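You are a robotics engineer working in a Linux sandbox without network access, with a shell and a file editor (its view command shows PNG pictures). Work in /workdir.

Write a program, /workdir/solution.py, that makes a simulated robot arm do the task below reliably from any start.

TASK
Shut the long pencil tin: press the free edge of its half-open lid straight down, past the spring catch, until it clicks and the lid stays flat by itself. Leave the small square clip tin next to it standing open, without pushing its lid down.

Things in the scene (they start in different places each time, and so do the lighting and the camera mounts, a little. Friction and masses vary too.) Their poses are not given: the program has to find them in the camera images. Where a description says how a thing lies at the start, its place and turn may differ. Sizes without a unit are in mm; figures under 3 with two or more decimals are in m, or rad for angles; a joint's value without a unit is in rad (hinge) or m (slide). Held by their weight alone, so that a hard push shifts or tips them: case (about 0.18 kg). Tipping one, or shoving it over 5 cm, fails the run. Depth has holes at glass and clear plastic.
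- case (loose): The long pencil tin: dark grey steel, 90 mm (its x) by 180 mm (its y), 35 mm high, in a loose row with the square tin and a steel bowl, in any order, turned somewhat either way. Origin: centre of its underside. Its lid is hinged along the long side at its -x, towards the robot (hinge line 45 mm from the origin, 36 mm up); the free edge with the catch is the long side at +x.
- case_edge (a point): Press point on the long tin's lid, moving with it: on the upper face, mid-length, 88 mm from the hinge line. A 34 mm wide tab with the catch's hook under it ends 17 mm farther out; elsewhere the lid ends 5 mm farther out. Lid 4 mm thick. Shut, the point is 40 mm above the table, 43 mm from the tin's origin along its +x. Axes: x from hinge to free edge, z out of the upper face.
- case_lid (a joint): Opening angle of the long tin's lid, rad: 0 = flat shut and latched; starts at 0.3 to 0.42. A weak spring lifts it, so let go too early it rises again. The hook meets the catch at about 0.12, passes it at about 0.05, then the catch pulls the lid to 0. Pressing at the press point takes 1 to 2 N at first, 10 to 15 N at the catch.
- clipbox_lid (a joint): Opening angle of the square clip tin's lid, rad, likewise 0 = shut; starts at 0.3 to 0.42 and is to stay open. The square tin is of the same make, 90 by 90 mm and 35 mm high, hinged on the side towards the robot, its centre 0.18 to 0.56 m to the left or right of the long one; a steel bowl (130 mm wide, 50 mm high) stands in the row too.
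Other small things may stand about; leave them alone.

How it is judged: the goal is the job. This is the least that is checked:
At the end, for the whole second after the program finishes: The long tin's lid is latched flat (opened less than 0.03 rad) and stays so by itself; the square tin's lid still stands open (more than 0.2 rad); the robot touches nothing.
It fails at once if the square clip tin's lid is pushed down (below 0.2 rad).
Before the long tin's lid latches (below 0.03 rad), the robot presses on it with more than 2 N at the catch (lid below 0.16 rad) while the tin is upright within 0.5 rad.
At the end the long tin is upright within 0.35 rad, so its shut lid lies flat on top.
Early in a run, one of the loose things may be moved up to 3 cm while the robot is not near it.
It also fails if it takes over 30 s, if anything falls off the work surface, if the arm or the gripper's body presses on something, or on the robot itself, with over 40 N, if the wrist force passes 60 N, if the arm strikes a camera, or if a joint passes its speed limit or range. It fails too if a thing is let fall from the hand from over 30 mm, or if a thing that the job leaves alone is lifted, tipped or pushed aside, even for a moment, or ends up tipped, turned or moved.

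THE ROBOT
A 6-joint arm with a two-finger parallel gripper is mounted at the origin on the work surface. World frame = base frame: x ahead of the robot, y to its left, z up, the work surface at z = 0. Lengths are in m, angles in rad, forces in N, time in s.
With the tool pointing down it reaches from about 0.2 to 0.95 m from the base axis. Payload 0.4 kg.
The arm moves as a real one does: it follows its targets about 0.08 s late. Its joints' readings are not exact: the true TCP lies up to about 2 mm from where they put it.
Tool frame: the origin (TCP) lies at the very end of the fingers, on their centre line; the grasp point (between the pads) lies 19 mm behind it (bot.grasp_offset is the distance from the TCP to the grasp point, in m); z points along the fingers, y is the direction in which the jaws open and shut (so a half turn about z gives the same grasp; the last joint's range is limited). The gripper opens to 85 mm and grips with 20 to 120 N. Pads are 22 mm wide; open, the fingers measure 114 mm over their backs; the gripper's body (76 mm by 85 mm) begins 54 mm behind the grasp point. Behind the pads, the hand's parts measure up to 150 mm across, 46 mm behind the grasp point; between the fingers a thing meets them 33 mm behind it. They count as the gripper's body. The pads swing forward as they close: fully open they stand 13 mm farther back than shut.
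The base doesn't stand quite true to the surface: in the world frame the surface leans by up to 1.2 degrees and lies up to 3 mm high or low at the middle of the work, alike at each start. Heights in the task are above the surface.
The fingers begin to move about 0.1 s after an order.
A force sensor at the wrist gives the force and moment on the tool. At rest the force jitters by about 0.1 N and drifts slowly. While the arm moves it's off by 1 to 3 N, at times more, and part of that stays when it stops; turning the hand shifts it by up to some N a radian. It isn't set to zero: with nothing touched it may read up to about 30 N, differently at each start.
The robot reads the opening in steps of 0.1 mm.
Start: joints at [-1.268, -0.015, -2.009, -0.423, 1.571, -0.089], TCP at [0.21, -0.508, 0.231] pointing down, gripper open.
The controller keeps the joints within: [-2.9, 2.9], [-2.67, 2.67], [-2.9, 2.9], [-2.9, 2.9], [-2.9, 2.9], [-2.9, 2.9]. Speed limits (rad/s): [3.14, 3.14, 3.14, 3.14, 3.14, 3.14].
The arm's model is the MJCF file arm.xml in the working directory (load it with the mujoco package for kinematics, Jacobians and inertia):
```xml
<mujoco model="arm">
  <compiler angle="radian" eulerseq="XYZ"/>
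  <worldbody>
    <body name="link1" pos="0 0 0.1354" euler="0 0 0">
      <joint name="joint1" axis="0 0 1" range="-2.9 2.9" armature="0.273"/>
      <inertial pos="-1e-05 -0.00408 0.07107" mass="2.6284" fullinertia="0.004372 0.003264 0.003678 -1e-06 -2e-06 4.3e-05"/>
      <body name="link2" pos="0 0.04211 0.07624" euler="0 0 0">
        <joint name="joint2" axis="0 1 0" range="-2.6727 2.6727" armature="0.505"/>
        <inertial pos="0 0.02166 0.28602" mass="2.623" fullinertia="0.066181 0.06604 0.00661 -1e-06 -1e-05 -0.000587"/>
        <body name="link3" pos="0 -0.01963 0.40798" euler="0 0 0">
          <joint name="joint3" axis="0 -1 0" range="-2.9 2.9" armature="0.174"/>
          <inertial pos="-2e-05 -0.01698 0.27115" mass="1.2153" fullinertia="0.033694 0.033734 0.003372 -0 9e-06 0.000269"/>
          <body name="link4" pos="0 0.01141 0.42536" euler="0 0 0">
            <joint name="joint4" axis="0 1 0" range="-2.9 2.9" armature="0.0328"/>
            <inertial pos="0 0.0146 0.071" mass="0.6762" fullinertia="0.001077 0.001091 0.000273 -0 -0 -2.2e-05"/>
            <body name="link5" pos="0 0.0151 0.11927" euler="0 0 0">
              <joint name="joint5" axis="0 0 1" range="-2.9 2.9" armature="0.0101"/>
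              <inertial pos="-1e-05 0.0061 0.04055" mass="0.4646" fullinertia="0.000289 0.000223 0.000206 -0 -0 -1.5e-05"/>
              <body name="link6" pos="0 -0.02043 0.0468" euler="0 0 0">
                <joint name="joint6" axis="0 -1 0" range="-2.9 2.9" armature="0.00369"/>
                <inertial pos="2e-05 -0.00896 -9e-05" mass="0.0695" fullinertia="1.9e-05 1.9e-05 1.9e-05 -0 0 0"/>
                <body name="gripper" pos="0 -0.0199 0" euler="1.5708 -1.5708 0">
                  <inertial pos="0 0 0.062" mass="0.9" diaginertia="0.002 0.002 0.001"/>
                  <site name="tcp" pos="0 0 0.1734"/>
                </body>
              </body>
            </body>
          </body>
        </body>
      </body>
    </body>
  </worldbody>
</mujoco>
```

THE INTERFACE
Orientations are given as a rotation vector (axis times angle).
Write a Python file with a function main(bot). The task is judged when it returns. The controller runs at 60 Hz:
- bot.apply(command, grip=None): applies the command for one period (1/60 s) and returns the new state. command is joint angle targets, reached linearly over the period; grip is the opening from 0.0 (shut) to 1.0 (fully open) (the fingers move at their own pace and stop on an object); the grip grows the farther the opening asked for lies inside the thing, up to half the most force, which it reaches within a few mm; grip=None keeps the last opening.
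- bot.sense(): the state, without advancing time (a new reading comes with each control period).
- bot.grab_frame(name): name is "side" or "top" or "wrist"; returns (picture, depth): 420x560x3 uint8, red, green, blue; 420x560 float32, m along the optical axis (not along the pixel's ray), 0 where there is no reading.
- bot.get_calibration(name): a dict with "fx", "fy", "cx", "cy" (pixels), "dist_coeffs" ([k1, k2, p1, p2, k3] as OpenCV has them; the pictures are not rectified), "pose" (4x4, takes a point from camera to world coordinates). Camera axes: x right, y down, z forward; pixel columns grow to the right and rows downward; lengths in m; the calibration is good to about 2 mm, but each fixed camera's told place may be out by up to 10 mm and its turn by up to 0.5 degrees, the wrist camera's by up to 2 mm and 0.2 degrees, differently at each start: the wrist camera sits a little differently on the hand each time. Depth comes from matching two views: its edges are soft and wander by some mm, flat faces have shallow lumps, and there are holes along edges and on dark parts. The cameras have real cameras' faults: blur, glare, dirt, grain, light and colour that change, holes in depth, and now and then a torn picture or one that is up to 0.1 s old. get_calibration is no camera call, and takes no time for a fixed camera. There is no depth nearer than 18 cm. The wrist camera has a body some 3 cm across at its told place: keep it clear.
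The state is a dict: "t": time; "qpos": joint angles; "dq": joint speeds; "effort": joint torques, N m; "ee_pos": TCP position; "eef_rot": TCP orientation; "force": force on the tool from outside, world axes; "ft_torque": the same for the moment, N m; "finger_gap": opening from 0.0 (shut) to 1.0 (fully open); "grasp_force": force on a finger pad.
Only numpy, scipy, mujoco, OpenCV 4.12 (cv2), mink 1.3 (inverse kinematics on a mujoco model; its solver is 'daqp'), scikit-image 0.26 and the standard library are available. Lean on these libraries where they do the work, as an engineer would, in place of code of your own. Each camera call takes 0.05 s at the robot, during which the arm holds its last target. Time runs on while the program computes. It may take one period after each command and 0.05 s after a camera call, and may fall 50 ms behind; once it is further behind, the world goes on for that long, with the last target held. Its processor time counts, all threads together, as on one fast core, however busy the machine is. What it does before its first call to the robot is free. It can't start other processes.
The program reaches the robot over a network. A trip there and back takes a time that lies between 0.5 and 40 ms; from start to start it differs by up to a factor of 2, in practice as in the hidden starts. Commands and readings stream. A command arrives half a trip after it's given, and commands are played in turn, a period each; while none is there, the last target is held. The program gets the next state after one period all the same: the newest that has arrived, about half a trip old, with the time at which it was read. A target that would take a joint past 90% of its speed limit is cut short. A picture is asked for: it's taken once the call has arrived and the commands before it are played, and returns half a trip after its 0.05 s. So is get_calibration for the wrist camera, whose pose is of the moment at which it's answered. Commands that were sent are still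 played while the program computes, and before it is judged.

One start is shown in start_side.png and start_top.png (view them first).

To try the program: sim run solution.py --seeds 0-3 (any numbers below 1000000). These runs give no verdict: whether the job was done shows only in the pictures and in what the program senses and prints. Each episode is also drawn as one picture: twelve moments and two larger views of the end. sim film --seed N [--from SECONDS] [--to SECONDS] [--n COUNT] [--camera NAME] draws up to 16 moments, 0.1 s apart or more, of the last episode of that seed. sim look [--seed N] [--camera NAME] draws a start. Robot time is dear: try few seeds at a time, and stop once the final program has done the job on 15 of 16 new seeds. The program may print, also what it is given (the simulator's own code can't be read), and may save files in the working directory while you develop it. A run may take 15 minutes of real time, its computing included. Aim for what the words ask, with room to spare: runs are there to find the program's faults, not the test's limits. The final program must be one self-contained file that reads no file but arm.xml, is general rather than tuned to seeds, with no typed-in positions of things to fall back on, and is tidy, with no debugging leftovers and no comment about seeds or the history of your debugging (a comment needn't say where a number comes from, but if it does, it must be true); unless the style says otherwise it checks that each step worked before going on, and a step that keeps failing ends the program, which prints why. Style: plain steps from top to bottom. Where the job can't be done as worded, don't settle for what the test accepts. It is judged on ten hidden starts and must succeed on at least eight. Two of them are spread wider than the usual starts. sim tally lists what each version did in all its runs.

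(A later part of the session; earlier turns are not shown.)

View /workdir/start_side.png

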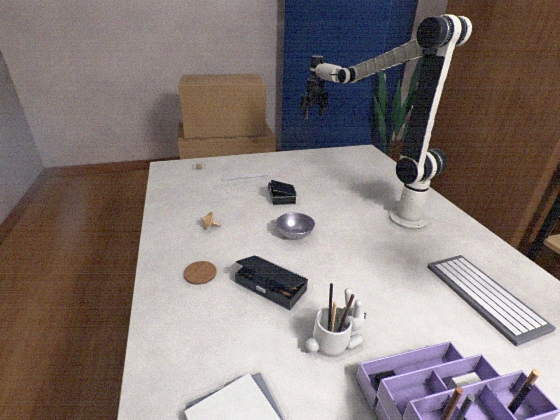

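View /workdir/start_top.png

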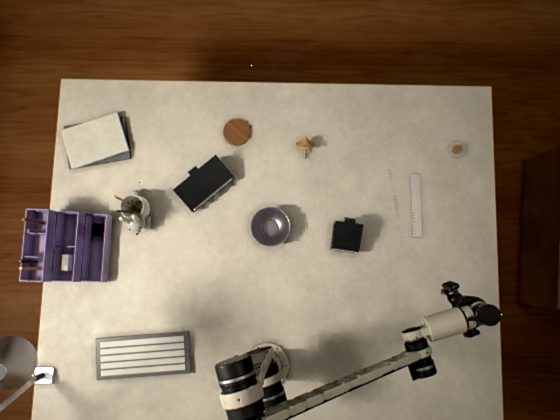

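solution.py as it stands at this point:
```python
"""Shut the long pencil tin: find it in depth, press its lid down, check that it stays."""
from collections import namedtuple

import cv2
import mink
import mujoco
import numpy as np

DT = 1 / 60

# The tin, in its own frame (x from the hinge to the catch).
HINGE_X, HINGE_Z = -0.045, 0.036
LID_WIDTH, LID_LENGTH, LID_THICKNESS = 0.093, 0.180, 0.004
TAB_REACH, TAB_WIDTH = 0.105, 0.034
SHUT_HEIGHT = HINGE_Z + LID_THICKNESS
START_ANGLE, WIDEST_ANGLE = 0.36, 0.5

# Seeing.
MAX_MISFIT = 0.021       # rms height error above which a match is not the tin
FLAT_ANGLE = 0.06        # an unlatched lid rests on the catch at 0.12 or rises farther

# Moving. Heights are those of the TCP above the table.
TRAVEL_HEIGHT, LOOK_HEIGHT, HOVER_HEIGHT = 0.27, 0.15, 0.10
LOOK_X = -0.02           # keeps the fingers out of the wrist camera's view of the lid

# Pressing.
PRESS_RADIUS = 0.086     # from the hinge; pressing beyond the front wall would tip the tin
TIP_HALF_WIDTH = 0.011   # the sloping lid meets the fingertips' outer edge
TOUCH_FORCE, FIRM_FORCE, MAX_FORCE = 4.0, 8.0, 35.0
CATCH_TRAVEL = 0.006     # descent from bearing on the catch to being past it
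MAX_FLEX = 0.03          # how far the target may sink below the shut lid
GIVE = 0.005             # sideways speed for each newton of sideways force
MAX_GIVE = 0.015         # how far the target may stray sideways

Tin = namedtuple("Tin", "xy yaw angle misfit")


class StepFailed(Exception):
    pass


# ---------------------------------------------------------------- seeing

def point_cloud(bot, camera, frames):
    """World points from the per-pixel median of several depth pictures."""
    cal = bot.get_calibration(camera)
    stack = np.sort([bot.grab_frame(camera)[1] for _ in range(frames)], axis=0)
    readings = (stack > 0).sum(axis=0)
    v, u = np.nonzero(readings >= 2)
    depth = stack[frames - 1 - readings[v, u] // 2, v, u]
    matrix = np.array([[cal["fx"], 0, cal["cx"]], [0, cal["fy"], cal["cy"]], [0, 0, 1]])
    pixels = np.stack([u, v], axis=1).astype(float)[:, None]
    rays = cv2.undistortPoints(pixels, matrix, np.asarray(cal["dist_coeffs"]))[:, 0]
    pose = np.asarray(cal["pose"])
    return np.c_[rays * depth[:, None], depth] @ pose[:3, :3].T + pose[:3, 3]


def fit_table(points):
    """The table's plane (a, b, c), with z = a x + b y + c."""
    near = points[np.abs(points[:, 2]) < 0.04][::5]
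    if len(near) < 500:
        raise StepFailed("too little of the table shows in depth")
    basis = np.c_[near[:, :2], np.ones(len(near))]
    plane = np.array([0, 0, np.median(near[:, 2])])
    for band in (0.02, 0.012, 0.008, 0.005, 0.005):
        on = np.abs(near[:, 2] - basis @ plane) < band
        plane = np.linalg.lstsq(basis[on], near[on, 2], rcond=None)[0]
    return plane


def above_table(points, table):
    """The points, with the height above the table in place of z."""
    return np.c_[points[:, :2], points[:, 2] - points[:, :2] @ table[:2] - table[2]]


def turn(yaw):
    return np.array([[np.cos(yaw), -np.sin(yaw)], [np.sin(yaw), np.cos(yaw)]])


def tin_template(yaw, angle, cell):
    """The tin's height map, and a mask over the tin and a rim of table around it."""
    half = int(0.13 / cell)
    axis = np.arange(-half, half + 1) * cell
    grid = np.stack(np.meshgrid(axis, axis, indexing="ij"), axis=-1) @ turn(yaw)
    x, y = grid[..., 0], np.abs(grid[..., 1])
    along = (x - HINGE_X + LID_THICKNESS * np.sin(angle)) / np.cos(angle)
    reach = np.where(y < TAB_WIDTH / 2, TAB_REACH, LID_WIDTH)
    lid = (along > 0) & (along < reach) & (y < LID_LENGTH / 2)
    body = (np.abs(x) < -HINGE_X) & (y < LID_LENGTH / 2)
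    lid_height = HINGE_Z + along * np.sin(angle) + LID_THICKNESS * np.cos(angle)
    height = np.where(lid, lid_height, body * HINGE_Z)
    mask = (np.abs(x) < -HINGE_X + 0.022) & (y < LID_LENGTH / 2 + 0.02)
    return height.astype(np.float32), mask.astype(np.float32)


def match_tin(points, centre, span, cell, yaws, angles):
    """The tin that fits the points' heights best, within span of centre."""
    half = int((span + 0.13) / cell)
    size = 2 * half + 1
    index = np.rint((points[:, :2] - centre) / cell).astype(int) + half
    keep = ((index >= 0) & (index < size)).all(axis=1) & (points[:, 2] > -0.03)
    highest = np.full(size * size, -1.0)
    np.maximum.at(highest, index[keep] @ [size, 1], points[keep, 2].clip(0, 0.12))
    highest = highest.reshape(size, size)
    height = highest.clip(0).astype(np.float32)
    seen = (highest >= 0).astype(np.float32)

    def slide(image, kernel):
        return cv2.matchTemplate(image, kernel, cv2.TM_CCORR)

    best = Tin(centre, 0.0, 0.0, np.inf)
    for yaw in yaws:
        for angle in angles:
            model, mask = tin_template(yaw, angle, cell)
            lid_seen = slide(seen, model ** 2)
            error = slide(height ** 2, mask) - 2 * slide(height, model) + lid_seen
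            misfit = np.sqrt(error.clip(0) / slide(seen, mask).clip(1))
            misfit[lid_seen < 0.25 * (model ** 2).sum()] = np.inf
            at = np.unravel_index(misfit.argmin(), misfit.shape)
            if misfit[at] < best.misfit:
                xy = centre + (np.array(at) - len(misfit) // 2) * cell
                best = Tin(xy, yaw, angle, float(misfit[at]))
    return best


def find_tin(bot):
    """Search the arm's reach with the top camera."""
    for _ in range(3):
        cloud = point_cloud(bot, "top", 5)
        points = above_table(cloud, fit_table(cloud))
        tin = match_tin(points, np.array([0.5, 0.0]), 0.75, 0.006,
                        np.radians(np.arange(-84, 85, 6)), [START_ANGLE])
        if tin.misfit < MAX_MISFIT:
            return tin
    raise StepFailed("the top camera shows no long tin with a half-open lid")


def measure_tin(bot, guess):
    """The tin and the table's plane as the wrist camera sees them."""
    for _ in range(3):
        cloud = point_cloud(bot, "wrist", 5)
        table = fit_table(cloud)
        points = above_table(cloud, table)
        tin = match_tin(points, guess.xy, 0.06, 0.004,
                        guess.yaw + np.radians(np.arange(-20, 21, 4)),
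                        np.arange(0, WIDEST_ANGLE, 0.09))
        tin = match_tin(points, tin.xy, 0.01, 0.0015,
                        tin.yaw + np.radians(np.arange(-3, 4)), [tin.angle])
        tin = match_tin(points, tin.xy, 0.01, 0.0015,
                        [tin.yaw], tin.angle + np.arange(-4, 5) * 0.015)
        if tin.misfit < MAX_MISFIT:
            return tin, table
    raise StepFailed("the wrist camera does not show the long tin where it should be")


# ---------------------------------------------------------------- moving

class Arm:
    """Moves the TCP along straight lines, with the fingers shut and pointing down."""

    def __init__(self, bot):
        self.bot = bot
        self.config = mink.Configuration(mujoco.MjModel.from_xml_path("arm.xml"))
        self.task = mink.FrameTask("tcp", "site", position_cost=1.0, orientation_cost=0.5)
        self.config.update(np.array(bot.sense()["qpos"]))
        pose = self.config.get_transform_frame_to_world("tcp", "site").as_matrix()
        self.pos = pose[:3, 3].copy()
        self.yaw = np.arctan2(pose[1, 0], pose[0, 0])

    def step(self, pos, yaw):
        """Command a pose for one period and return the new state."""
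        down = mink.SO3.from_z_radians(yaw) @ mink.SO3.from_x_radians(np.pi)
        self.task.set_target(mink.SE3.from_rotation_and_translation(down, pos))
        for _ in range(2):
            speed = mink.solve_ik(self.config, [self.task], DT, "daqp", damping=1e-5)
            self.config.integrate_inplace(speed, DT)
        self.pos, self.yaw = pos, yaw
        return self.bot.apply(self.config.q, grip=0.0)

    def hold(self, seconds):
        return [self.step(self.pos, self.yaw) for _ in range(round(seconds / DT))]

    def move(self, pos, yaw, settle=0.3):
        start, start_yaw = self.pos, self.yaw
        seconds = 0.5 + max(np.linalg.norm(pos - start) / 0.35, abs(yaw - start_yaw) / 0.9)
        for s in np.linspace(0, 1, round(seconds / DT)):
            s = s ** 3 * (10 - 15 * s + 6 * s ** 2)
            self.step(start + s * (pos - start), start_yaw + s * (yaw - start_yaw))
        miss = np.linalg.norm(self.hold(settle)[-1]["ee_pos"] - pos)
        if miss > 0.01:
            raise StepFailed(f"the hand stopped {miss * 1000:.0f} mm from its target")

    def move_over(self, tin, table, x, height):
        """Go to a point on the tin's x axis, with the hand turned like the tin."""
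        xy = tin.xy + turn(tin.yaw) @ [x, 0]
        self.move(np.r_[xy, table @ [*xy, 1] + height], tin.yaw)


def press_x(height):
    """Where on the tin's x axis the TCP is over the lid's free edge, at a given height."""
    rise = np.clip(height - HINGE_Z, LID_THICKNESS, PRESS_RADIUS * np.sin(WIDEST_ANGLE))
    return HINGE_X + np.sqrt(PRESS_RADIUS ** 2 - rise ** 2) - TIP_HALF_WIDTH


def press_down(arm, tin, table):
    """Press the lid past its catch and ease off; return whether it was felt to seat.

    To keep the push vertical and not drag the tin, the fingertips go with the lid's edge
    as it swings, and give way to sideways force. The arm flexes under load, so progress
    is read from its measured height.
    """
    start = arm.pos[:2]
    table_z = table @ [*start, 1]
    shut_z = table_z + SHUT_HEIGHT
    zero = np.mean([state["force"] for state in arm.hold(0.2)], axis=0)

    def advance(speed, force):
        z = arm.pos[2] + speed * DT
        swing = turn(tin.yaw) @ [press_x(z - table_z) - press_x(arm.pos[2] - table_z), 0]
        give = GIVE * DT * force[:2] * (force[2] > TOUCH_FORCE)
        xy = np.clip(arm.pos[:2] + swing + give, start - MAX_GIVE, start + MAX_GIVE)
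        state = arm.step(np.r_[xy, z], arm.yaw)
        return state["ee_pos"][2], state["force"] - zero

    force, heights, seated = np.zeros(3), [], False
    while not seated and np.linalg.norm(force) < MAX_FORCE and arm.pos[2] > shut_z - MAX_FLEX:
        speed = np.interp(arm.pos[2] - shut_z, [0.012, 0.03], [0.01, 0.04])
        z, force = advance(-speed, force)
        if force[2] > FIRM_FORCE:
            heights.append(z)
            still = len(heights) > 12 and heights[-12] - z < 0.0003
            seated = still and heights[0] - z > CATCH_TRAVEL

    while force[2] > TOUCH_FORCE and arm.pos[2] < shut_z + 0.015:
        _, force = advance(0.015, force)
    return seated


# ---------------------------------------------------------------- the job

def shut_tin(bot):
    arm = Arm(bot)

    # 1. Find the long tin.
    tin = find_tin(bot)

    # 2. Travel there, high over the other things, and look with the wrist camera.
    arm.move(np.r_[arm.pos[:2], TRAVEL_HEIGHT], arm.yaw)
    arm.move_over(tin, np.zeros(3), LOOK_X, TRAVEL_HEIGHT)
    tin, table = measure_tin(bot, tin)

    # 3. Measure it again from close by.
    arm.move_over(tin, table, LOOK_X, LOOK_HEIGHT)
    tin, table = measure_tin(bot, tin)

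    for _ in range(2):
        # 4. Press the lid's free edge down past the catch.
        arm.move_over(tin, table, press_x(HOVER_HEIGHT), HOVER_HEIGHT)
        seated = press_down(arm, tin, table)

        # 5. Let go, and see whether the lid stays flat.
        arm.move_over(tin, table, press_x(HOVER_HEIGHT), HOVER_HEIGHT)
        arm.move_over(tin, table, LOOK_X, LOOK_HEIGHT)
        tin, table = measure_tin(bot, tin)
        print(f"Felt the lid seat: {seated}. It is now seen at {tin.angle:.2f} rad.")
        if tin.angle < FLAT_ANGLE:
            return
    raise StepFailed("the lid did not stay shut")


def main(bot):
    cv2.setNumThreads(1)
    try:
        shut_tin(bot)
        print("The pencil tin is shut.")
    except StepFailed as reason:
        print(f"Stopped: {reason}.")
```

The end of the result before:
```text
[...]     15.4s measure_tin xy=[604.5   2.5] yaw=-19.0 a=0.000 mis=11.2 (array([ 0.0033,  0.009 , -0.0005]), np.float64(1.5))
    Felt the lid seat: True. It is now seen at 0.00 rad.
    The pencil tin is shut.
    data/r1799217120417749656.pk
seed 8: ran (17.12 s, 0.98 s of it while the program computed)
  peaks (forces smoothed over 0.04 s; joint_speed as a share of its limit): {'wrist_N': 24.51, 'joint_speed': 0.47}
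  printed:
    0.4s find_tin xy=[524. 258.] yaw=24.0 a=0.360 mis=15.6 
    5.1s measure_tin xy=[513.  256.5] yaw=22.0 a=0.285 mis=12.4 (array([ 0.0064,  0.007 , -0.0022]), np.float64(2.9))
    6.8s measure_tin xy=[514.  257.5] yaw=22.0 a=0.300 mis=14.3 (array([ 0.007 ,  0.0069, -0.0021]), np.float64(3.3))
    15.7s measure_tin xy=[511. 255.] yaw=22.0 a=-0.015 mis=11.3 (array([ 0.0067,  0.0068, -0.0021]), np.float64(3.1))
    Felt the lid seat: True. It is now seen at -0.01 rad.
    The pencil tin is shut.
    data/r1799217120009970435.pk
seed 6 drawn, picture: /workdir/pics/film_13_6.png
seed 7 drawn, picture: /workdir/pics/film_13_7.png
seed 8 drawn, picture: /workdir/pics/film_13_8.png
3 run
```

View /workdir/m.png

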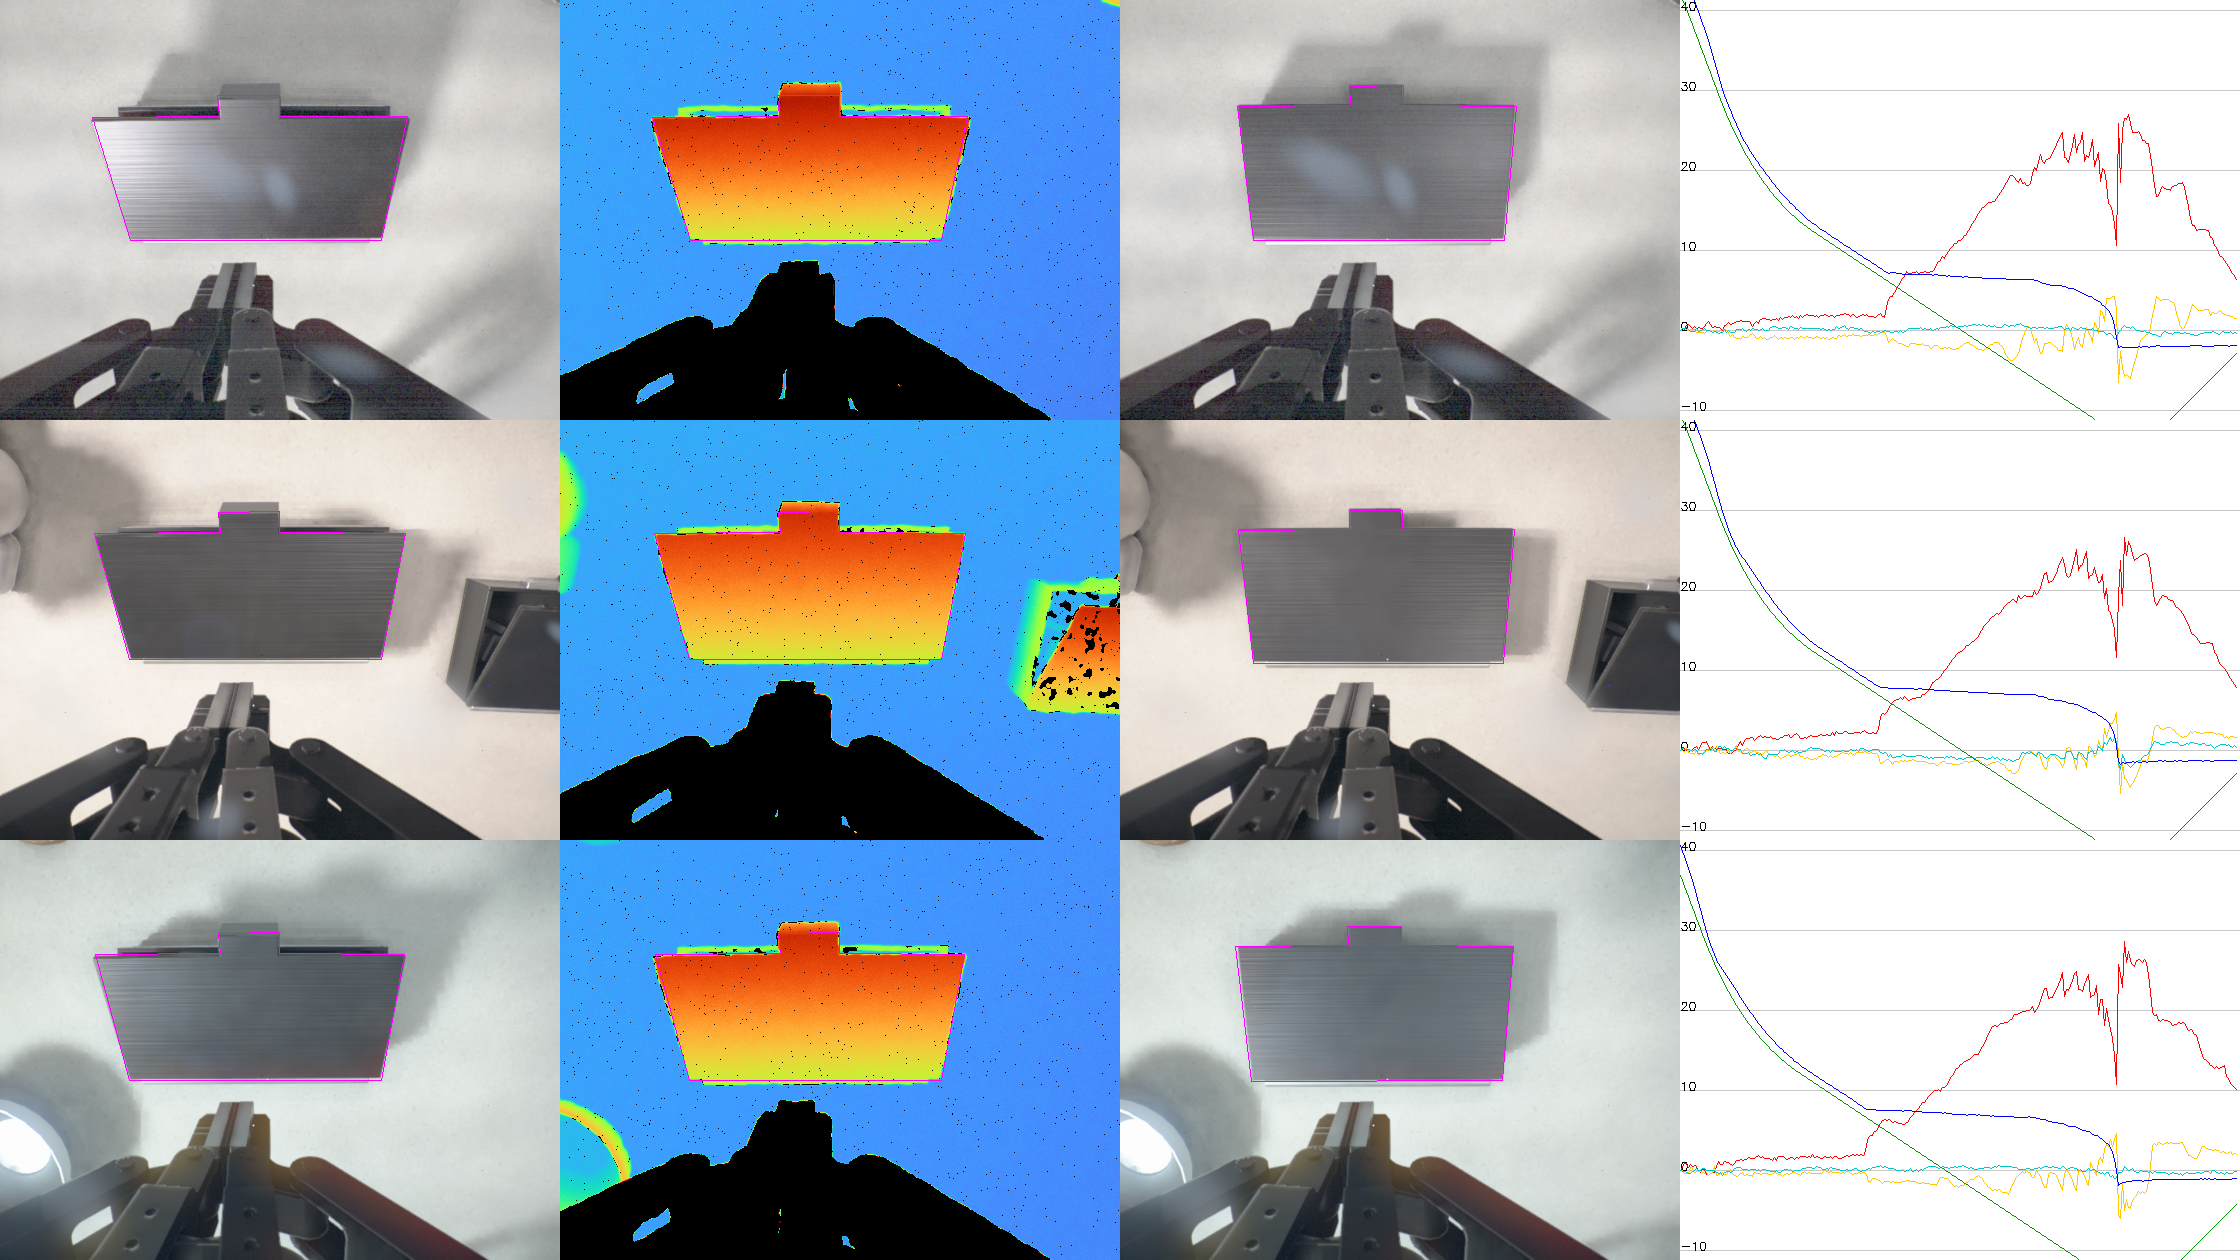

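```bash
cd /workdir; python3 - <<'E'
s=open('solution.py').read()
s=s.replace('''        tin, table = measure_tin(bot, tin)
        print(f"Felt the lid seat: {seated}. It is now seen at {tin.angle:.2f} rad.")''','''        before = tin
        tin, table = measure_tin(bot, before)
        print(f"Felt the lid seat: {seated}. It is now seen at {tin.angle:.2f} rad; "
              f"the tin moved {np.linalg.norm(tin.xy - before.xy) * 1000:.0f} mm.")''')
open('solution.py','w').write(s)
E
cat solution.py; sim run solution.py --seeds 100-103;  sim run solution.py --seeds 104-107
```

```text
"""Shut the long pencil tin: find it in depth, press its lid down, check that it stays."""
from collections import namedtuple

import cv2
import mink
import mujoco
import numpy as np

DT = 1 / 60

# The tin, in its own frame (x from the hinge to the catch).
HINGE_X, HINGE_Z = -0.045, 0.036
LID_WIDTH, LID_LENGTH, LID_THICKNESS = 0.093, 0.180, 0.004
TAB_REACH, TAB_WIDTH = 0.105, 0.034
SHUT_HEIGHT = HINGE_Z + LID_THICKNESS
START_ANGLE, WIDEST_ANGLE = 0.36, 0.5

# Seeing.
MAX_MISFIT = 0.021       # rms height error above which a match is not the tin
FLAT_ANGLE = 0.06        # an unlatched lid rests on the catch at 0.12 or rises farther

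# Moving. Heights are those of the TCP above the table.
TRAVEL_HEIGHT, LOOK_HEIGHT, HOVER_HEIGHT = 0.27, 0.15, 0.10
LOOK_X = -0.02           # keeps the fingers out of the wrist camera's view of the lid

# Pressing.
PRESS_RADIUS = 0.086     # from the hinge; pressing beyond the front wall would tip the tin
TIP_HALF_WIDTH = 0.011   # the sloping lid meets the fingertips' outer edge
TOUCH_FORCE, FIRM_FORCE, MAX_FORCE = 4.0, 8.0, 35.0
CATCH_TRAVEL = 0.006     # descent from bearing on the catch to being past it
MAX_FLEX = 0.03          # how far the target may sink below the shut lid
GIVE = 0.005             # sideways speed for each newton of sideways force
MAX_GIVE = 0.015         # how far the target may stray sideways

Tin = namedtuple("Tin", "xy yaw angle misfit")


class StepFailed(Exception):
    pass


# ---------------------------------------------------------------- seeing

def point_cloud(bot, camera, frames):
    """World points from the per-pixel median of several depth pictures."""
    cal = bot.get_calibration(camera)
    stack = np.sort([bot.grab_frame(camera)[1] for _ in range(frames)], axis=0)
    readings = (stack > 0).sum(axis=0)
    v, u = np.nonzero(readings >= 2)
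    depth = stack[frames - 1 - readings[v, u] // 2, v, u]
    matrix = np.array([[cal["fx"], 0, cal["cx"]], [0, cal["fy"], cal["cy"]], [0, 0, 1]])
    pixels = np.stack([u, v], axis=1).astype(float)[:, None]
    rays = cv2.undistortPoints(pixels, matrix, np.asarray(cal["dist_coeffs"]))[:, 0]
    pose = np.asarray(cal["pose"])
    return np.c_[rays * depth[:, None], depth] @ pose[:3, :3].T + pose[:3, 3]


def fit_table(points):
    """The table's plane (a, b, c), with z = a x + b y + c."""
    near = points[np.abs(points[:, 2]) < 0.04][::5]
    if len(near) < 500:
        raise StepFailed("too little of the table shows in depth")
    basis = np.c_[near[:, :2], np.ones(len(near))]
    plane = np.array([0, 0, np.median(near[:, 2])])
    for band in (0.02, 0.012, 0.008, 0.005, 0.005):
        on = np.abs(near[:, 2] - basis @ plane) < band
        plane = np.linalg.lstsq(basis[on], near[on, 2], rcond=None)[0]
    return plane


def above_table(points, table):
    """The points, with the height above the table in place of z."""
    return np.c_[points[:, :2], points[:, 2] - points[:, :2] @ table[:2] - table[2]]


def turn(yaw):
    return np.array([[np.cos(yaw), -np.sin(yaw)], [np.sin(yaw), np.cos(yaw)]])


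def tin_template(yaw, angle, cell):
    """The tin's height map, and a mask over the tin and a rim of table around it."""
    half = int(0.13 / cell)
    axis = np.arange(-half, half + 1) * cell
    grid = np.stack(np.meshgrid(axis, axis, indexing="ij"), axis=-1) @ turn(yaw)
    x, y = grid[..., 0], np.abs(grid[..., 1])
    along = (x - HINGE_X + LID_THICKNESS * np.sin(angle)) / np.cos(angle)
    reach = np.where(y < TAB_WIDTH / 2, TAB_REACH, LID_WIDTH)
    lid = (along > 0) & (along < reach) & (y < LID_LENGTH / 2)
    body = (np.abs(x) < -HINGE_X) & (y < LID_LENGTH / 2)
    lid_height = HINGE_Z + along * np.sin(angle) + LID_THICKNESS * np.cos(angle)
    height = np.where(lid, lid_height, body * HINGE_Z)
    mask = (np.abs(x) < -HINGE_X + 0.022) & (y < LID_LENGTH / 2 + 0.02)
    return height.astype(np.float32), mask.astype(np.float32)


def match_tin(points, centre, span, cell, yaws, angles):
    """The tin that fits the points' heights best, within span of centre."""
    half = int((span + 0.13) / cell)
    size = 2 * half + 1
    index = np.rint((points[:, :2] - centre) / cell).astype(int) + half
    keep = ((index >= 0) & (index < size)).all(axis=1) & (points[:, 2] > -0.03)
    highest = np.full(size * size, -1.0)
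    np.maximum.at(highest, index[keep] @ [size, 1], points[keep, 2].clip(0, 0.12))
    highest = highest.reshape(size, size)
    height = highest.clip(0).astype(np.float32)
    seen = (highest >= 0).astype(np.float32)

    def slide(image, kernel):
        return cv2.matchTemplate(image, kernel, cv2.TM_CCORR)

    best = Tin(centre, 0.0, 0.0, np.inf)
    for yaw in yaws:
        for angle in angles:
            model, mask = tin_template(yaw, angle, cell)
            lid_seen = slide(seen, model ** 2)
            error = slide(height ** 2, mask) - 2 * slide(height, model) + lid_seen
            misfit = np.sqrt(error.clip(0) / slide(seen, mask).clip(1))
            misfit[lid_seen < 0.25 * (model ** 2).sum()] = np.inf
            at = np.unravel_index(misfit.argmin(), misfit.shape)
            if misfit[at] < best.misfit:
                xy = centre + (np.array(at) - len(misfit) // 2) * cell
                best = Tin(xy, yaw, angle, float(misfit[at]))
    return best


def find_tin(bot):
    """Search the arm's reach with the top camera."""
    for _ in range(3):
        cloud = point_cloud(bot, "top", 5)
        points = above_table(cloud, fit_table(cloud))
        tin = match_tin(points, np.array([0.5, 0.0]), 0.75, 0.006,
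                        np.radians(np.arange(-84, 85, 6)), [START_ANGLE])
        if tin.misfit < MAX_MISFIT:
            return tin
    raise StepFailed("the top camera shows no long tin with a half-open lid")


def measure_tin(bot, guess):
    """The tin and the table's plane as the wrist camera sees them."""
    for _ in range(3):
        cloud = point_cloud(bot, "wrist", 5)
        table = fit_table(cloud)
        points = above_table(cloud, table)
        tin = match_tin(points, guess.xy, 0.06, 0.004,
                        guess.yaw + np.radians(np.arange(-20, 21, 4)),
                        np.arange(0, WIDEST_ANGLE, 0.09))
        tin = match_tin(points, tin.xy, 0.01, 0.0015,
                        tin.yaw + np.radians(np.arange(-3, 4)), [tin.angle])
        tin = match_tin(points, tin.xy, 0.01, 0.0015,
                        [tin.yaw], tin.angle + np.arange(-4, 5) * 0.015)
        if tin.misfit < MAX_MISFIT:
            return tin, table
    raise StepFailed("the wrist camera does not show the long tin where it should be")


# ---------------------------------------------------------------- moving

class Arm:
    """Moves the TCP along straight lines, with the fingers shut and pointing down."""

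    def __init__(self, bot):
        self.bot = bot
        self.config = mink.Configuration(mujoco.MjModel.from_xml_path("arm.xml"))
        self.task = mink.FrameTask("tcp", "site", position_cost=1.0, orientation_cost=0.5)
        self.config.update(np.array(bot.sense()["qpos"]))
        pose = self.config.get_transform_frame_to_world("tcp", "site").as_matrix()
        self.pos = pose[:3, 3].copy()
        self.yaw = np.arctan2(pose[1, 0], pose[0, 0])

    def step(self, pos, yaw):
        """Command a pose for one period and return the new state."""
        down = mink.SO3.from_z_radians(yaw) @ mink.SO3.from_x_radians(np.pi)
        self.task.set_target(mink.SE3.from_rotation_and_translation(down, pos))
        for _ in range(2):
            speed = mink.solve_ik(self.config, [self.task], DT, "daqp", damping=1e-5)
            self.config.integrate_inplace(speed, DT)
        self.pos, self.yaw = pos, yaw
        return self.bot.apply(self.config.q, grip=0.0)

    def hold(self, seconds):
        return [self.step(self.pos, self.yaw) for _ in range(round(seconds / DT))]

    def move(self, pos, yaw, settle=0.3):
        start, start_yaw = self.pos, self.yaw
        seconds = 0.5 + max(np.linalg.norm(pos - start) / 0.35, abs(yaw - start_yaw) / 0.9)
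        for s in np.linspace(0, 1, round(seconds / DT)):
            s = s ** 3 * (10 - 15 * s + 6 * s ** 2)
            self.step(start + s * (pos - start), start_yaw + s * (yaw - start_yaw))
        miss = np.linalg.norm(self.hold(settle)[-1]["ee_pos"] - pos)
        if miss > 0.01:
            raise StepFailed(f"the hand stopped {miss * 1000:.0f} mm from its target")

    def move_over(self, tin, table, x, height):
        """Go to a point on the tin's x axis, with the hand turned like the tin."""
        xy = tin.xy + turn(tin.yaw) @ [x, 0]
        self.move(np.r_[xy, table @ [*xy, 1] + height], tin.yaw)


def press_x(height):
    """Where on the tin's x axis the TCP is over the lid's free edge, at a given height."""
    rise = np.clip(height - HINGE_Z, LID_THICKNESS, PRESS_RADIUS * np.sin(WIDEST_ANGLE))
    return HINGE_X + np.sqrt(PRESS_RADIUS ** 2 - rise ** 2) - TIP_HALF_WIDTH


def press_down(arm, tin, table):
    """Press the lid past its catch and ease off; return whether it was felt to seat.

    To keep the push vertical and not drag the tin, the fingertips go with the lid's edge
    as it swings, and give way to sideways force. The arm flexes under load, so progress
    is read from its measured height.
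    """
    start = arm.pos[:2]
    table_z = table @ [*start, 1]
    shut_z = table_z + SHUT_HEIGHT
    zero = np.mean([state["force"] for state in arm.hold(0.2)], axis=0)

    def advance(speed, force):
        z = arm.pos[2] + speed * DT
        swing = turn(tin.yaw) @ [press_x(z - table_z) - press_x(arm.pos[2] - table_z), 0]
        give = GIVE * DT * force[:2] * (force[2] > TOUCH_FORCE)
        xy = np.clip(arm.pos[:2] + swing + give, start - MAX_GIVE, start + MAX_GIVE)
        state = arm.step(np.r_[xy, z], arm.yaw)
        return state["ee_pos"][2], state["force"] - zero

    force, heights, seated = np.zeros(3), [], False
    while not seated and np.linalg.norm(force) < MAX_FORCE and arm.pos[2] > shut_z - MAX_FLEX:
        speed = np.interp(arm.pos[2] - shut_z, [0.012, 0.03], [0.01, 0.04])
        z, force = advance(-speed, force)
        if force[2] > FIRM_FORCE:
            heights.append(z)
            still = len(heights) > 12 and heights[-12] - z < 0.0003
            seated = still and heights[0] - z > CATCH_TRAVEL

    while force[2] > TOUCH_FORCE and arm.pos[2] < shut_z + 0.015:
        _, force = advance(0.015, force)
    return seated


# ---------------------------------------------------------------- the job

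def shut_tin(bot):
    arm = Arm(bot)

    # 1. Find the long tin.
    tin = find_tin(bot)

    # 2. Travel there, high over the other things, and look with the wrist camera.
    arm.move(np.r_[arm.pos[:2], TRAVEL_HEIGHT], arm.yaw)
    arm.move_over(tin, np.zeros(3), LOOK_X, TRAVEL_HEIGHT)
    tin, table = measure_tin(bot, tin)

    # 3. Measure it again from close by.
    arm.move_over(tin, table, LOOK_X, LOOK_HEIGHT)
    tin, table = measure_tin(bot, tin)

    for _ in range(2):
        # 4. Press the lid's free edge down past the catch.
        arm.move_over(tin, table, press_x(HOVER_HEIGHT), HOVER_HEIGHT)
        seated = press_down(arm, tin, table)

        # 5. Let go, and see whether the lid stays flat.
        arm.move_over(tin, table, press_x(HOVER_HEIGHT), HOVER_HEIGHT)
        arm.move_over(tin, table, LOOK_X, LOOK_HEIGHT)
        before = tin
        tin, table = measure_tin(bot, before)
        print(f"Felt the lid seat: {seated}. It is now seen at {tin.angle:.2f} rad; "
              f"the tin moved {np.linalg.norm(tin.xy - before.xy) * 1000:.0f} mm.")
        if tin.angle < FLAT_ANGLE:
            return
    raise StepFailed("the lid did not stay shut")


def main(bot):
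    cv2.setNumThreads(1)
    try:
        shut_tin(bot)
        print("The pencil tin is shut.")
    except StepFailed as reason:
        print(f"Stopped: {reason}.")
seed 100: ran (15.97 s, 0.9 s of it while the program computed)
  peaks (forces smoothed over 0.04 s; joint_speed as a share of its limit): {'wrist_N': 27.53, 'joint_speed': 0.34}
  printed:
    Felt the lid seat: True. It is now seen at -0.01 rad; the tin moved 3 mm.
    The pencil tin is shut.
seed 101: ran (16.53 s, 0.85 s of it while the program computed)
  peaks (forces smoothed over 0.04 s; joint_speed as a share of its limit): {'wrist_N': 27.54, 'joint_speed': 0.35}
  printed:
    Felt the lid seat: True. It is now seen at -0.01 rad; the tin moved 3 mm.
    The pencil tin is shut.
seed 102: ran (15.96 s, 0.89 s of it while the program computed)
  peaks (forces smoothed over 0.04 s; joint_speed as a share of its limit): {'wrist_N': 29.38, 'joint_speed': 0.29}
  printed:
    Felt the lid seat: True. It is now seen at -0.01 rad; the tin moved 0 mm.
    The pencil tin is shut.
seed 103: ran (15.72 s, 0.9 s of it while the program computed)
  peaks (forces smoothed over 0.04 s; joint_speed as a share of its limit): {'wrist_N': 24.75, 'joint_speed': 0.29}
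  printed:
    Felt the lid seat: True. It is now seen at 0.00 rad; the tin moved 6 mm.
    The pencil tin is shut.
seed 100 drawn, picture: /workdir/pics/film_17_100.png
seed 101 drawn, picture: /workdir/pics/film_17_101.png
seed 102 drawn, picture: /workdir/pics/film_17_102.png
seed 103 drawn, picture: /workdir/pics/film_17_103.png
4 run
seed 104: ran (17.28 s, 0.85 s of it while the program computed)
  peaks (forces smoothed over 0.04 s; joint_speed as a share of its limit): {'wrist_N': 27.64, 'joint_speed': 0.48}
  printed:
    Felt the lid seat: True. It is now seen at 0.00 rad; the tin moved 3 mm.
    The pencil tin is shut.
seed 105: ran (16.03 s, 0.88 s of it while the program computed)
  peaks (forces smoothed over 0.04 s; joint_speed as a share of its limit): {'wrist_N': 25.67, 'joint_speed': 0.3}
  printed:
    Felt the lid seat: True. It is now seen at -0.01 rad; the tin moved 3 mm.
    The pencil tin is shut.
seed 106: ran (16.36 s, 0.83 s of it while the program computed)
  peaks (forces smoothed over 0.04 s; joint_speed as a share of its limit): {'wrist_N': 25.35, 'joint_speed': 0.33}
  printed:
    Felt the lid seat: True. It is now seen at -0.01 rad; the tin moved 3 mm.
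    The pencil tin is shut.
seed 107: ran (15.67 s, 0.91 s of it while the program computed)
  peaks (forces smoothed over 0.04 s; joint_speed as a share of its limit): {'wrist_N': 26.23, 'joint_speed': 0.36}
  printed:
    Felt the lid seat: True. It is now seen at -0.01 rad; the tin moved 3 mm.
    The pencil tin is shut.
seed 104 drawn, picture: /workdir/pics/film_21_104.png
seed 105 drawn, picture: /workdir/pics/film_21_105.png
seed 106 drawn, picture: /workdir/pics/film_21_106.png
seed 107 drawn, picture: /workdir/pics/film_21_107.png
4 run
```

```bash
cd /workdir; (sim run solution.py --seeds 108-111;  sim run solution.py --seeds 112-115) | grep -v -e drawn -e printed:; sim tally; python3 -c "
import cv2,glob,numpy as np
T=[];U=[]
for s in range(100,116):
    i=cv2.imread(glob.glob(f'pics/film_*_{s}.png')[0])
    a=cv2.resize(i[85:205,80:230],None,fx=1.8,fy=1.8,interpolation=2);b=cv2.resize(i[535:655,980:1130],None,fx=1.8,fy=1.8,interpolation=2)
    t=np.vstack([np.hstack([a,b]),cv2.resize(i[675:],(540,203),interpolation=3)]);t=(255*(t/255)**.7).astype('u1');cv2.putText(t,str(s),(2,16),0,.6,(0,255,255),2);T.append(t)
cv2.imwrite('m.png',np.vstack([np.hstack(T[k:k+4]) for k in range(0,16,4)]))"
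```

View /workdir/m.png

```text
seed 108: ran (15.95 s, 0.95 s of it while the program computed)
  peaks (forces smoothed over 0.04 s; joint_speed as a share of its limit): {'wrist_N': 27.58, 'joint_speed': 0.36}
    Felt the lid seat: True. It is now seen at 0.00 rad; the tin moved 3 mm.
    The pencil tin is shut.
seed 109: ran (16.46 s, 0.91 s of it while the program computed)
  peaks (forces smoothed over 0.04 s; joint_speed as a share of its limit): {'wrist_N': 26.52, 'joint_speed': 0.36}
    Felt the lid seat: True. It is now seen at 0.03 rad; the tin moved 2 mm.
    The pencil tin is shut.
seed 110: ran (15.99 s, 0.9 s of it while the program computed)
  peaks (forces smoothed over 0.04 s; joint_speed as a share of its limit): {'wrist_N': 24.03, 'joint_speed': 0.44}
    Felt the lid seat: True. It is now seen at 0.00 rad; the tin moved 3 mm.
    The pencil tin is shut.
seed 111: ran (16.13 s, 0.87 s of it while the program computed)
  peaks (forces smoothed over 0.04 s; joint_speed as a share of its limit): {'wrist_N': 28.7, 'joint_speed': 0.32}
    Felt the lid seat: True. It is now seen at -0.01 rad; the tin moved 1 mm.
    The pencil tin is shut.
4 run
seed 112: ran (16.28 s, 0.81 s of it while the program computed)
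  peaks (forces smoothed over 0.04 s; joint_speed as a share of its limit): {'wrist_N': 22.93, 'joint_speed': 0.5}
    Felt the lid seat: True. It is now seen at 0.01 rad; the tin moved 4 mm.
    The pencil tin is shut.
seed 113: ran (15.97 s, 0.82 s of it while the program computed)
  peaks (forces smoothed over 0.04 s; joint_speed as a share of its limit): {'wrist_N': 25.94, 'joint_speed': 0.3}
    Felt the lid seat: True. It is now seen at 0.01 rad; the tin moved 0 mm.
    The pencil tin is shut.
seed 114: ran (16.27 s, 0.88 s of it while the program computed)
  peaks (forces smoothed over 0.04 s; joint_speed as a share of its limit): {'wrist_N': 25.3, 'joint_speed': 0.32}
    Felt the lid seat: True. It is now seen at 0.00 rad; the tin moved 1 mm.
    The pencil tin is shut.
seed 115: ran (15.26 s, 0.82 s of it while the program computed)
  peaks (forces smoothed over 0.04 s; joint_speed as a share of its limit): {'wrist_N': 23.43, 'joint_speed': 0.26}
    Felt the lid seat: True. It is now seen at -0.01 rad; the tin moved 3 mm.
    The pencil tin is shut.
4 run
version 1, probe.py: 4 runs, on seeds 1,4-5,8; peak wrist force 0 N, highest fall 0 mm, largest shift of a thing to be left alone 0 mm
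version 2, dev.py: 3 runs, on seeds 0-2; peak wrist force 26 N, highest fall 0 mm, largest shift of a thing to be left alone 0 mm
version 3, dev.py: 3 runs, on seeds 3-5; peak wrist force 23 N, highest fall 0 mm, largest shift of a thing to be left alone 0 mm
version 4, dev.py: 3 runs, on seeds 6-8; peak wrist force 26 N, highest fall 0 mm, largest shift of a thing to be left alone 0 mm
version 5, solution.py as it stands: 16 runs, on seeds 100-115; peak wrist force 29 N, highest fall 0 mm, largest shift of a thing to be left alone 0 mm
```

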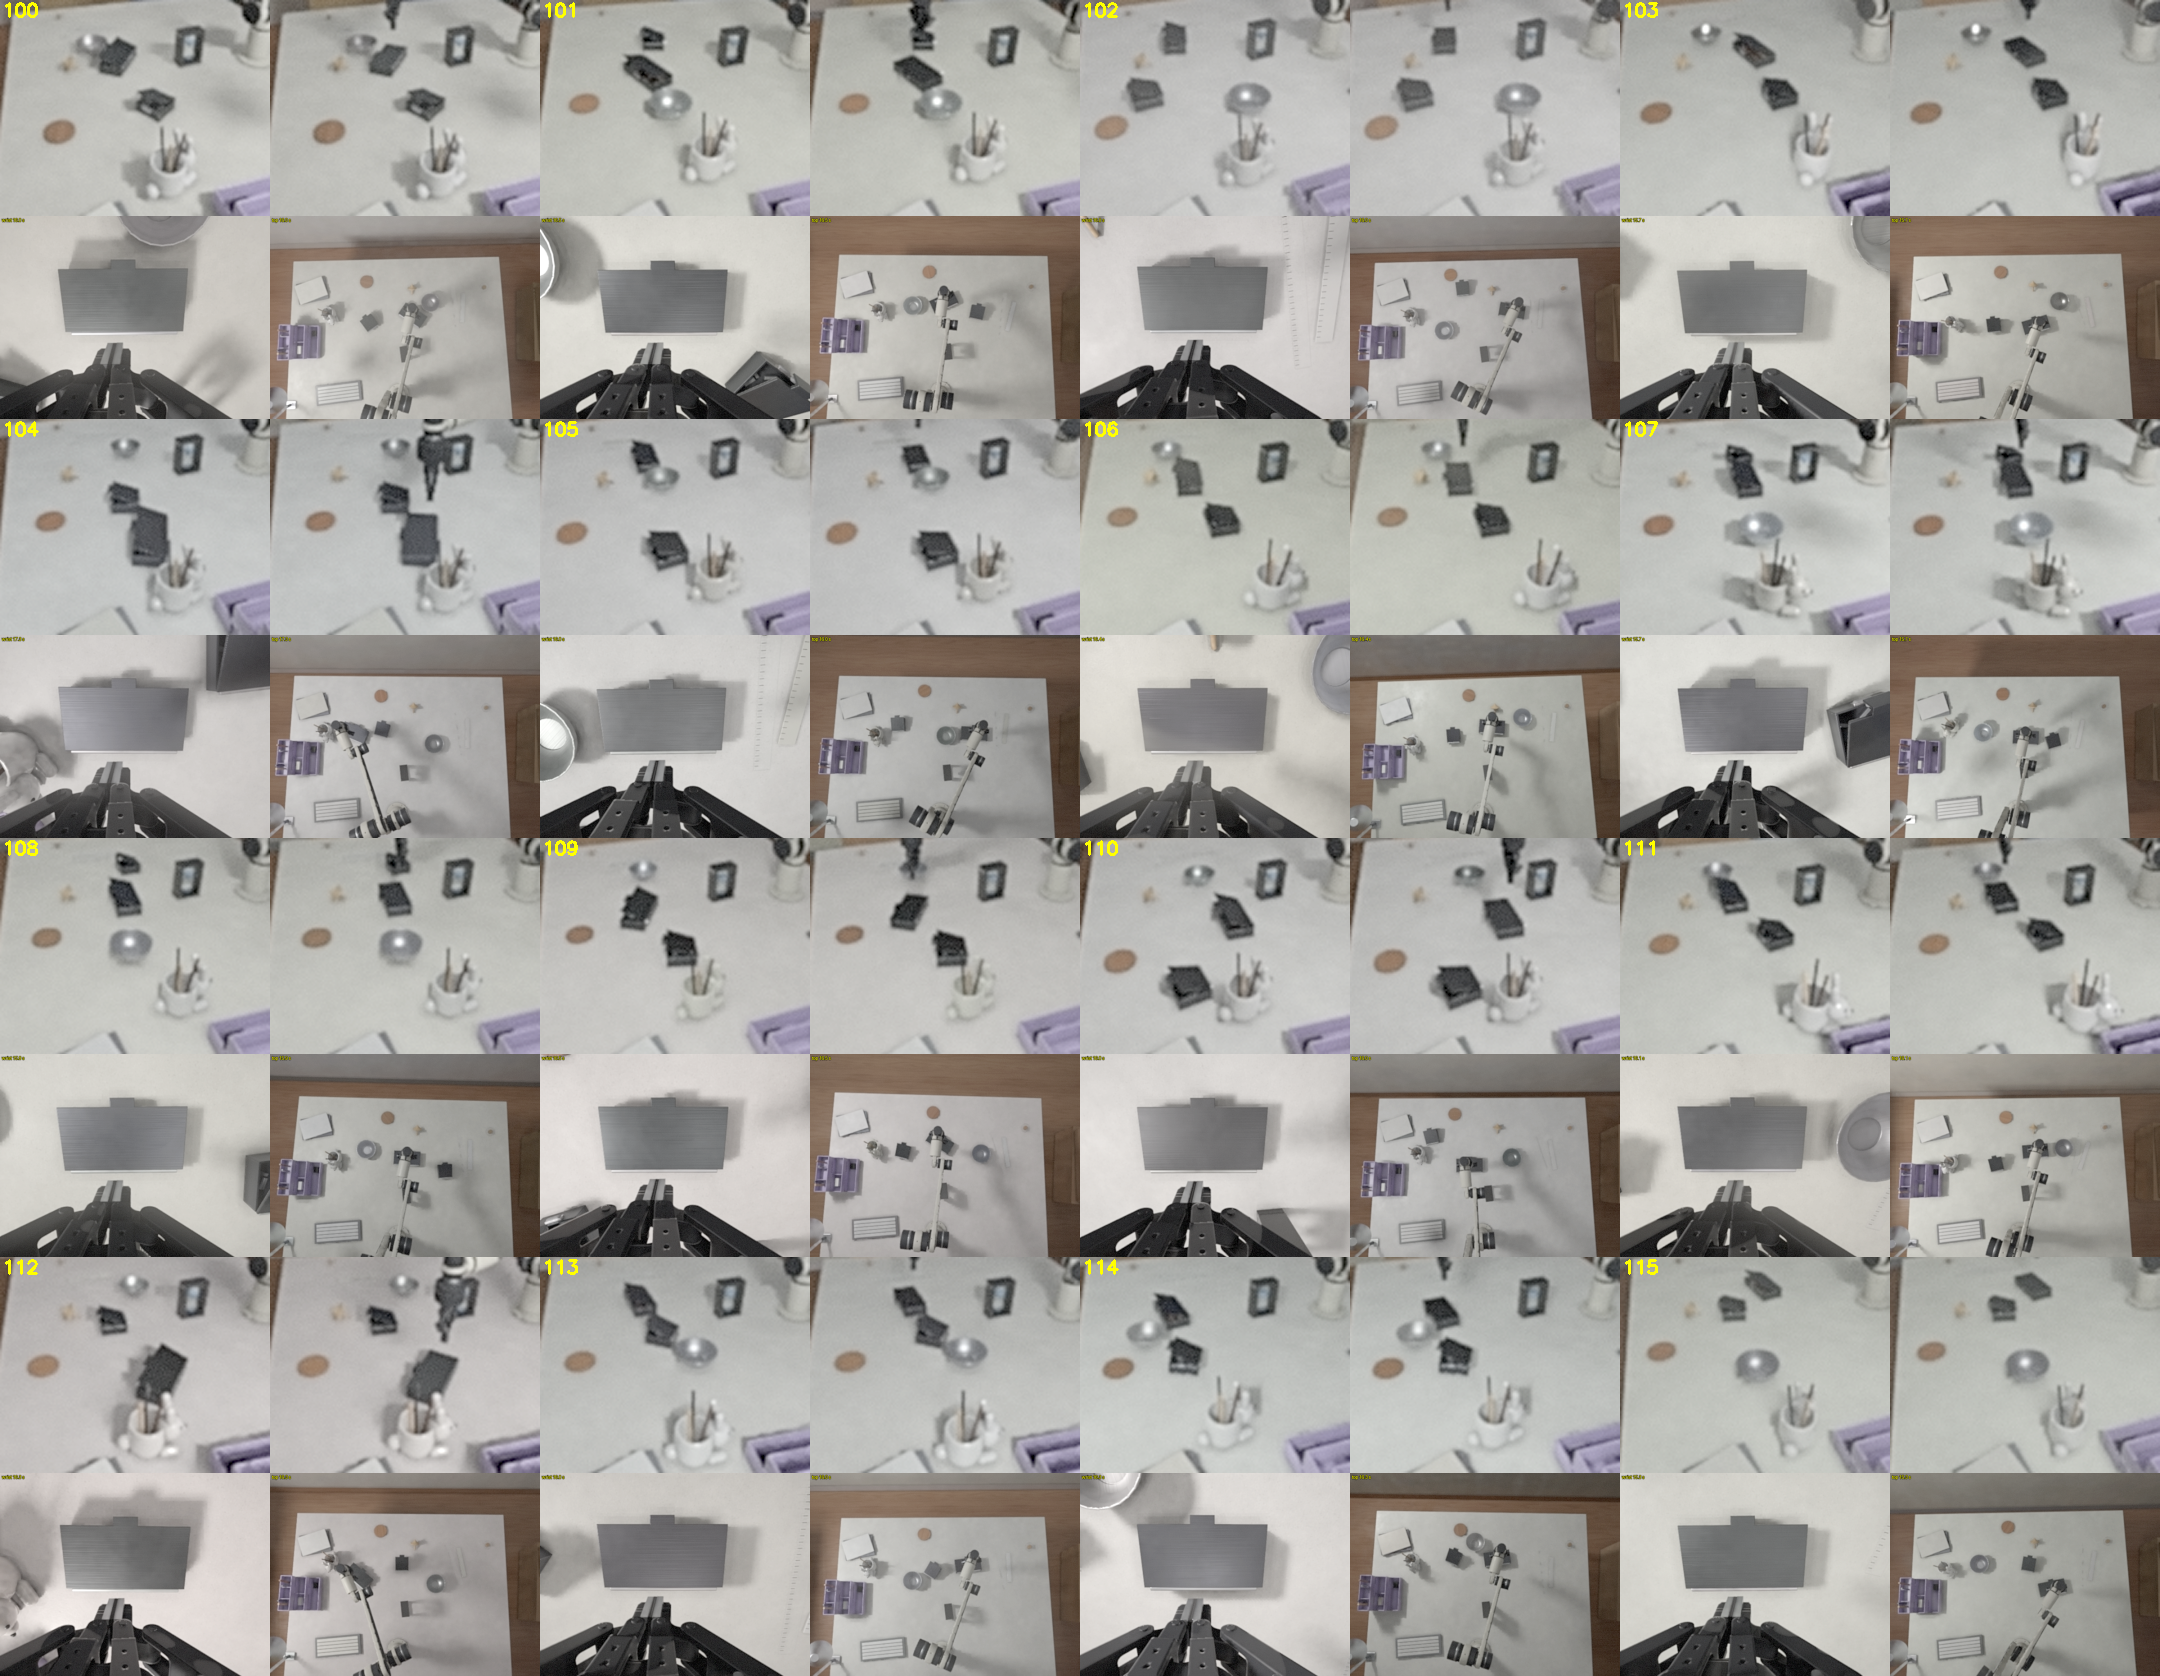

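```bash
cd /workdir; p=$(sim film --seed 109 --from 10.5 --to 16.4 --n 12 --camera wrist | awk '{print $2}'); cp $p m.png; python3 -c "
import cv2,glob,numpy as np
for s in range(100,116):
    g=cv2.imread(glob.glob(f'pics/film_*_{s}.png')[0],0)[675:,:600].astype(float)
    def w(r):
        d=np.gradient(g[r-3:r+4].mean(0));o=[]
        for a,b,k in((110,170,-1),(385,440,1)):
            i=a+(k*d[a:b]).argmax();x=np.arange(i-2,i+3);o.append((x*d[x]).sum()/d[x].sum())
        return o[1]-o[0]
    print(s,round(w(135)/w(240),3),end='; ')"
mkdir -p dev && mv probe.py hook.py dev.py t.py t2.py v.py show.py data dev/
```

View /workdir/m.png

```text
100 1.08; 101 1.041; 102 1.083; 103 1.081; 104 1.009; 105 1.098; 106 1.082; 107 1.084; 108 1.083; 109 1.084; 110 1.085; 111 1.082; 112 1.083; 113 1.081; 114 1.081; 115 1.082;
```

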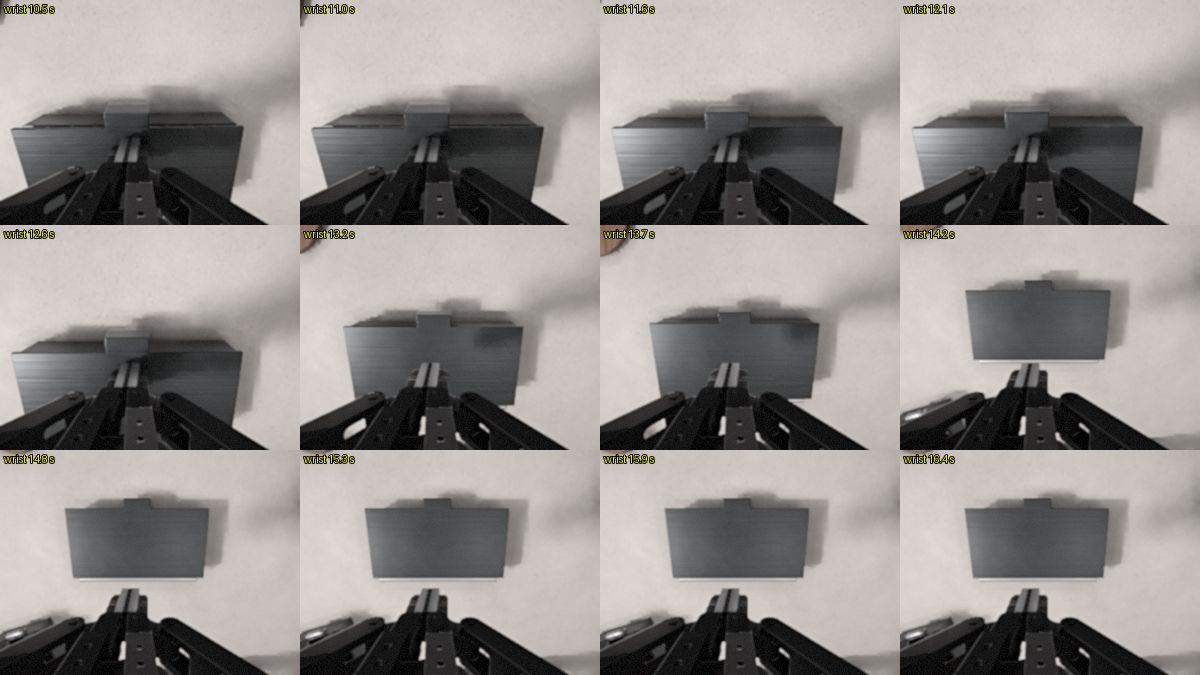

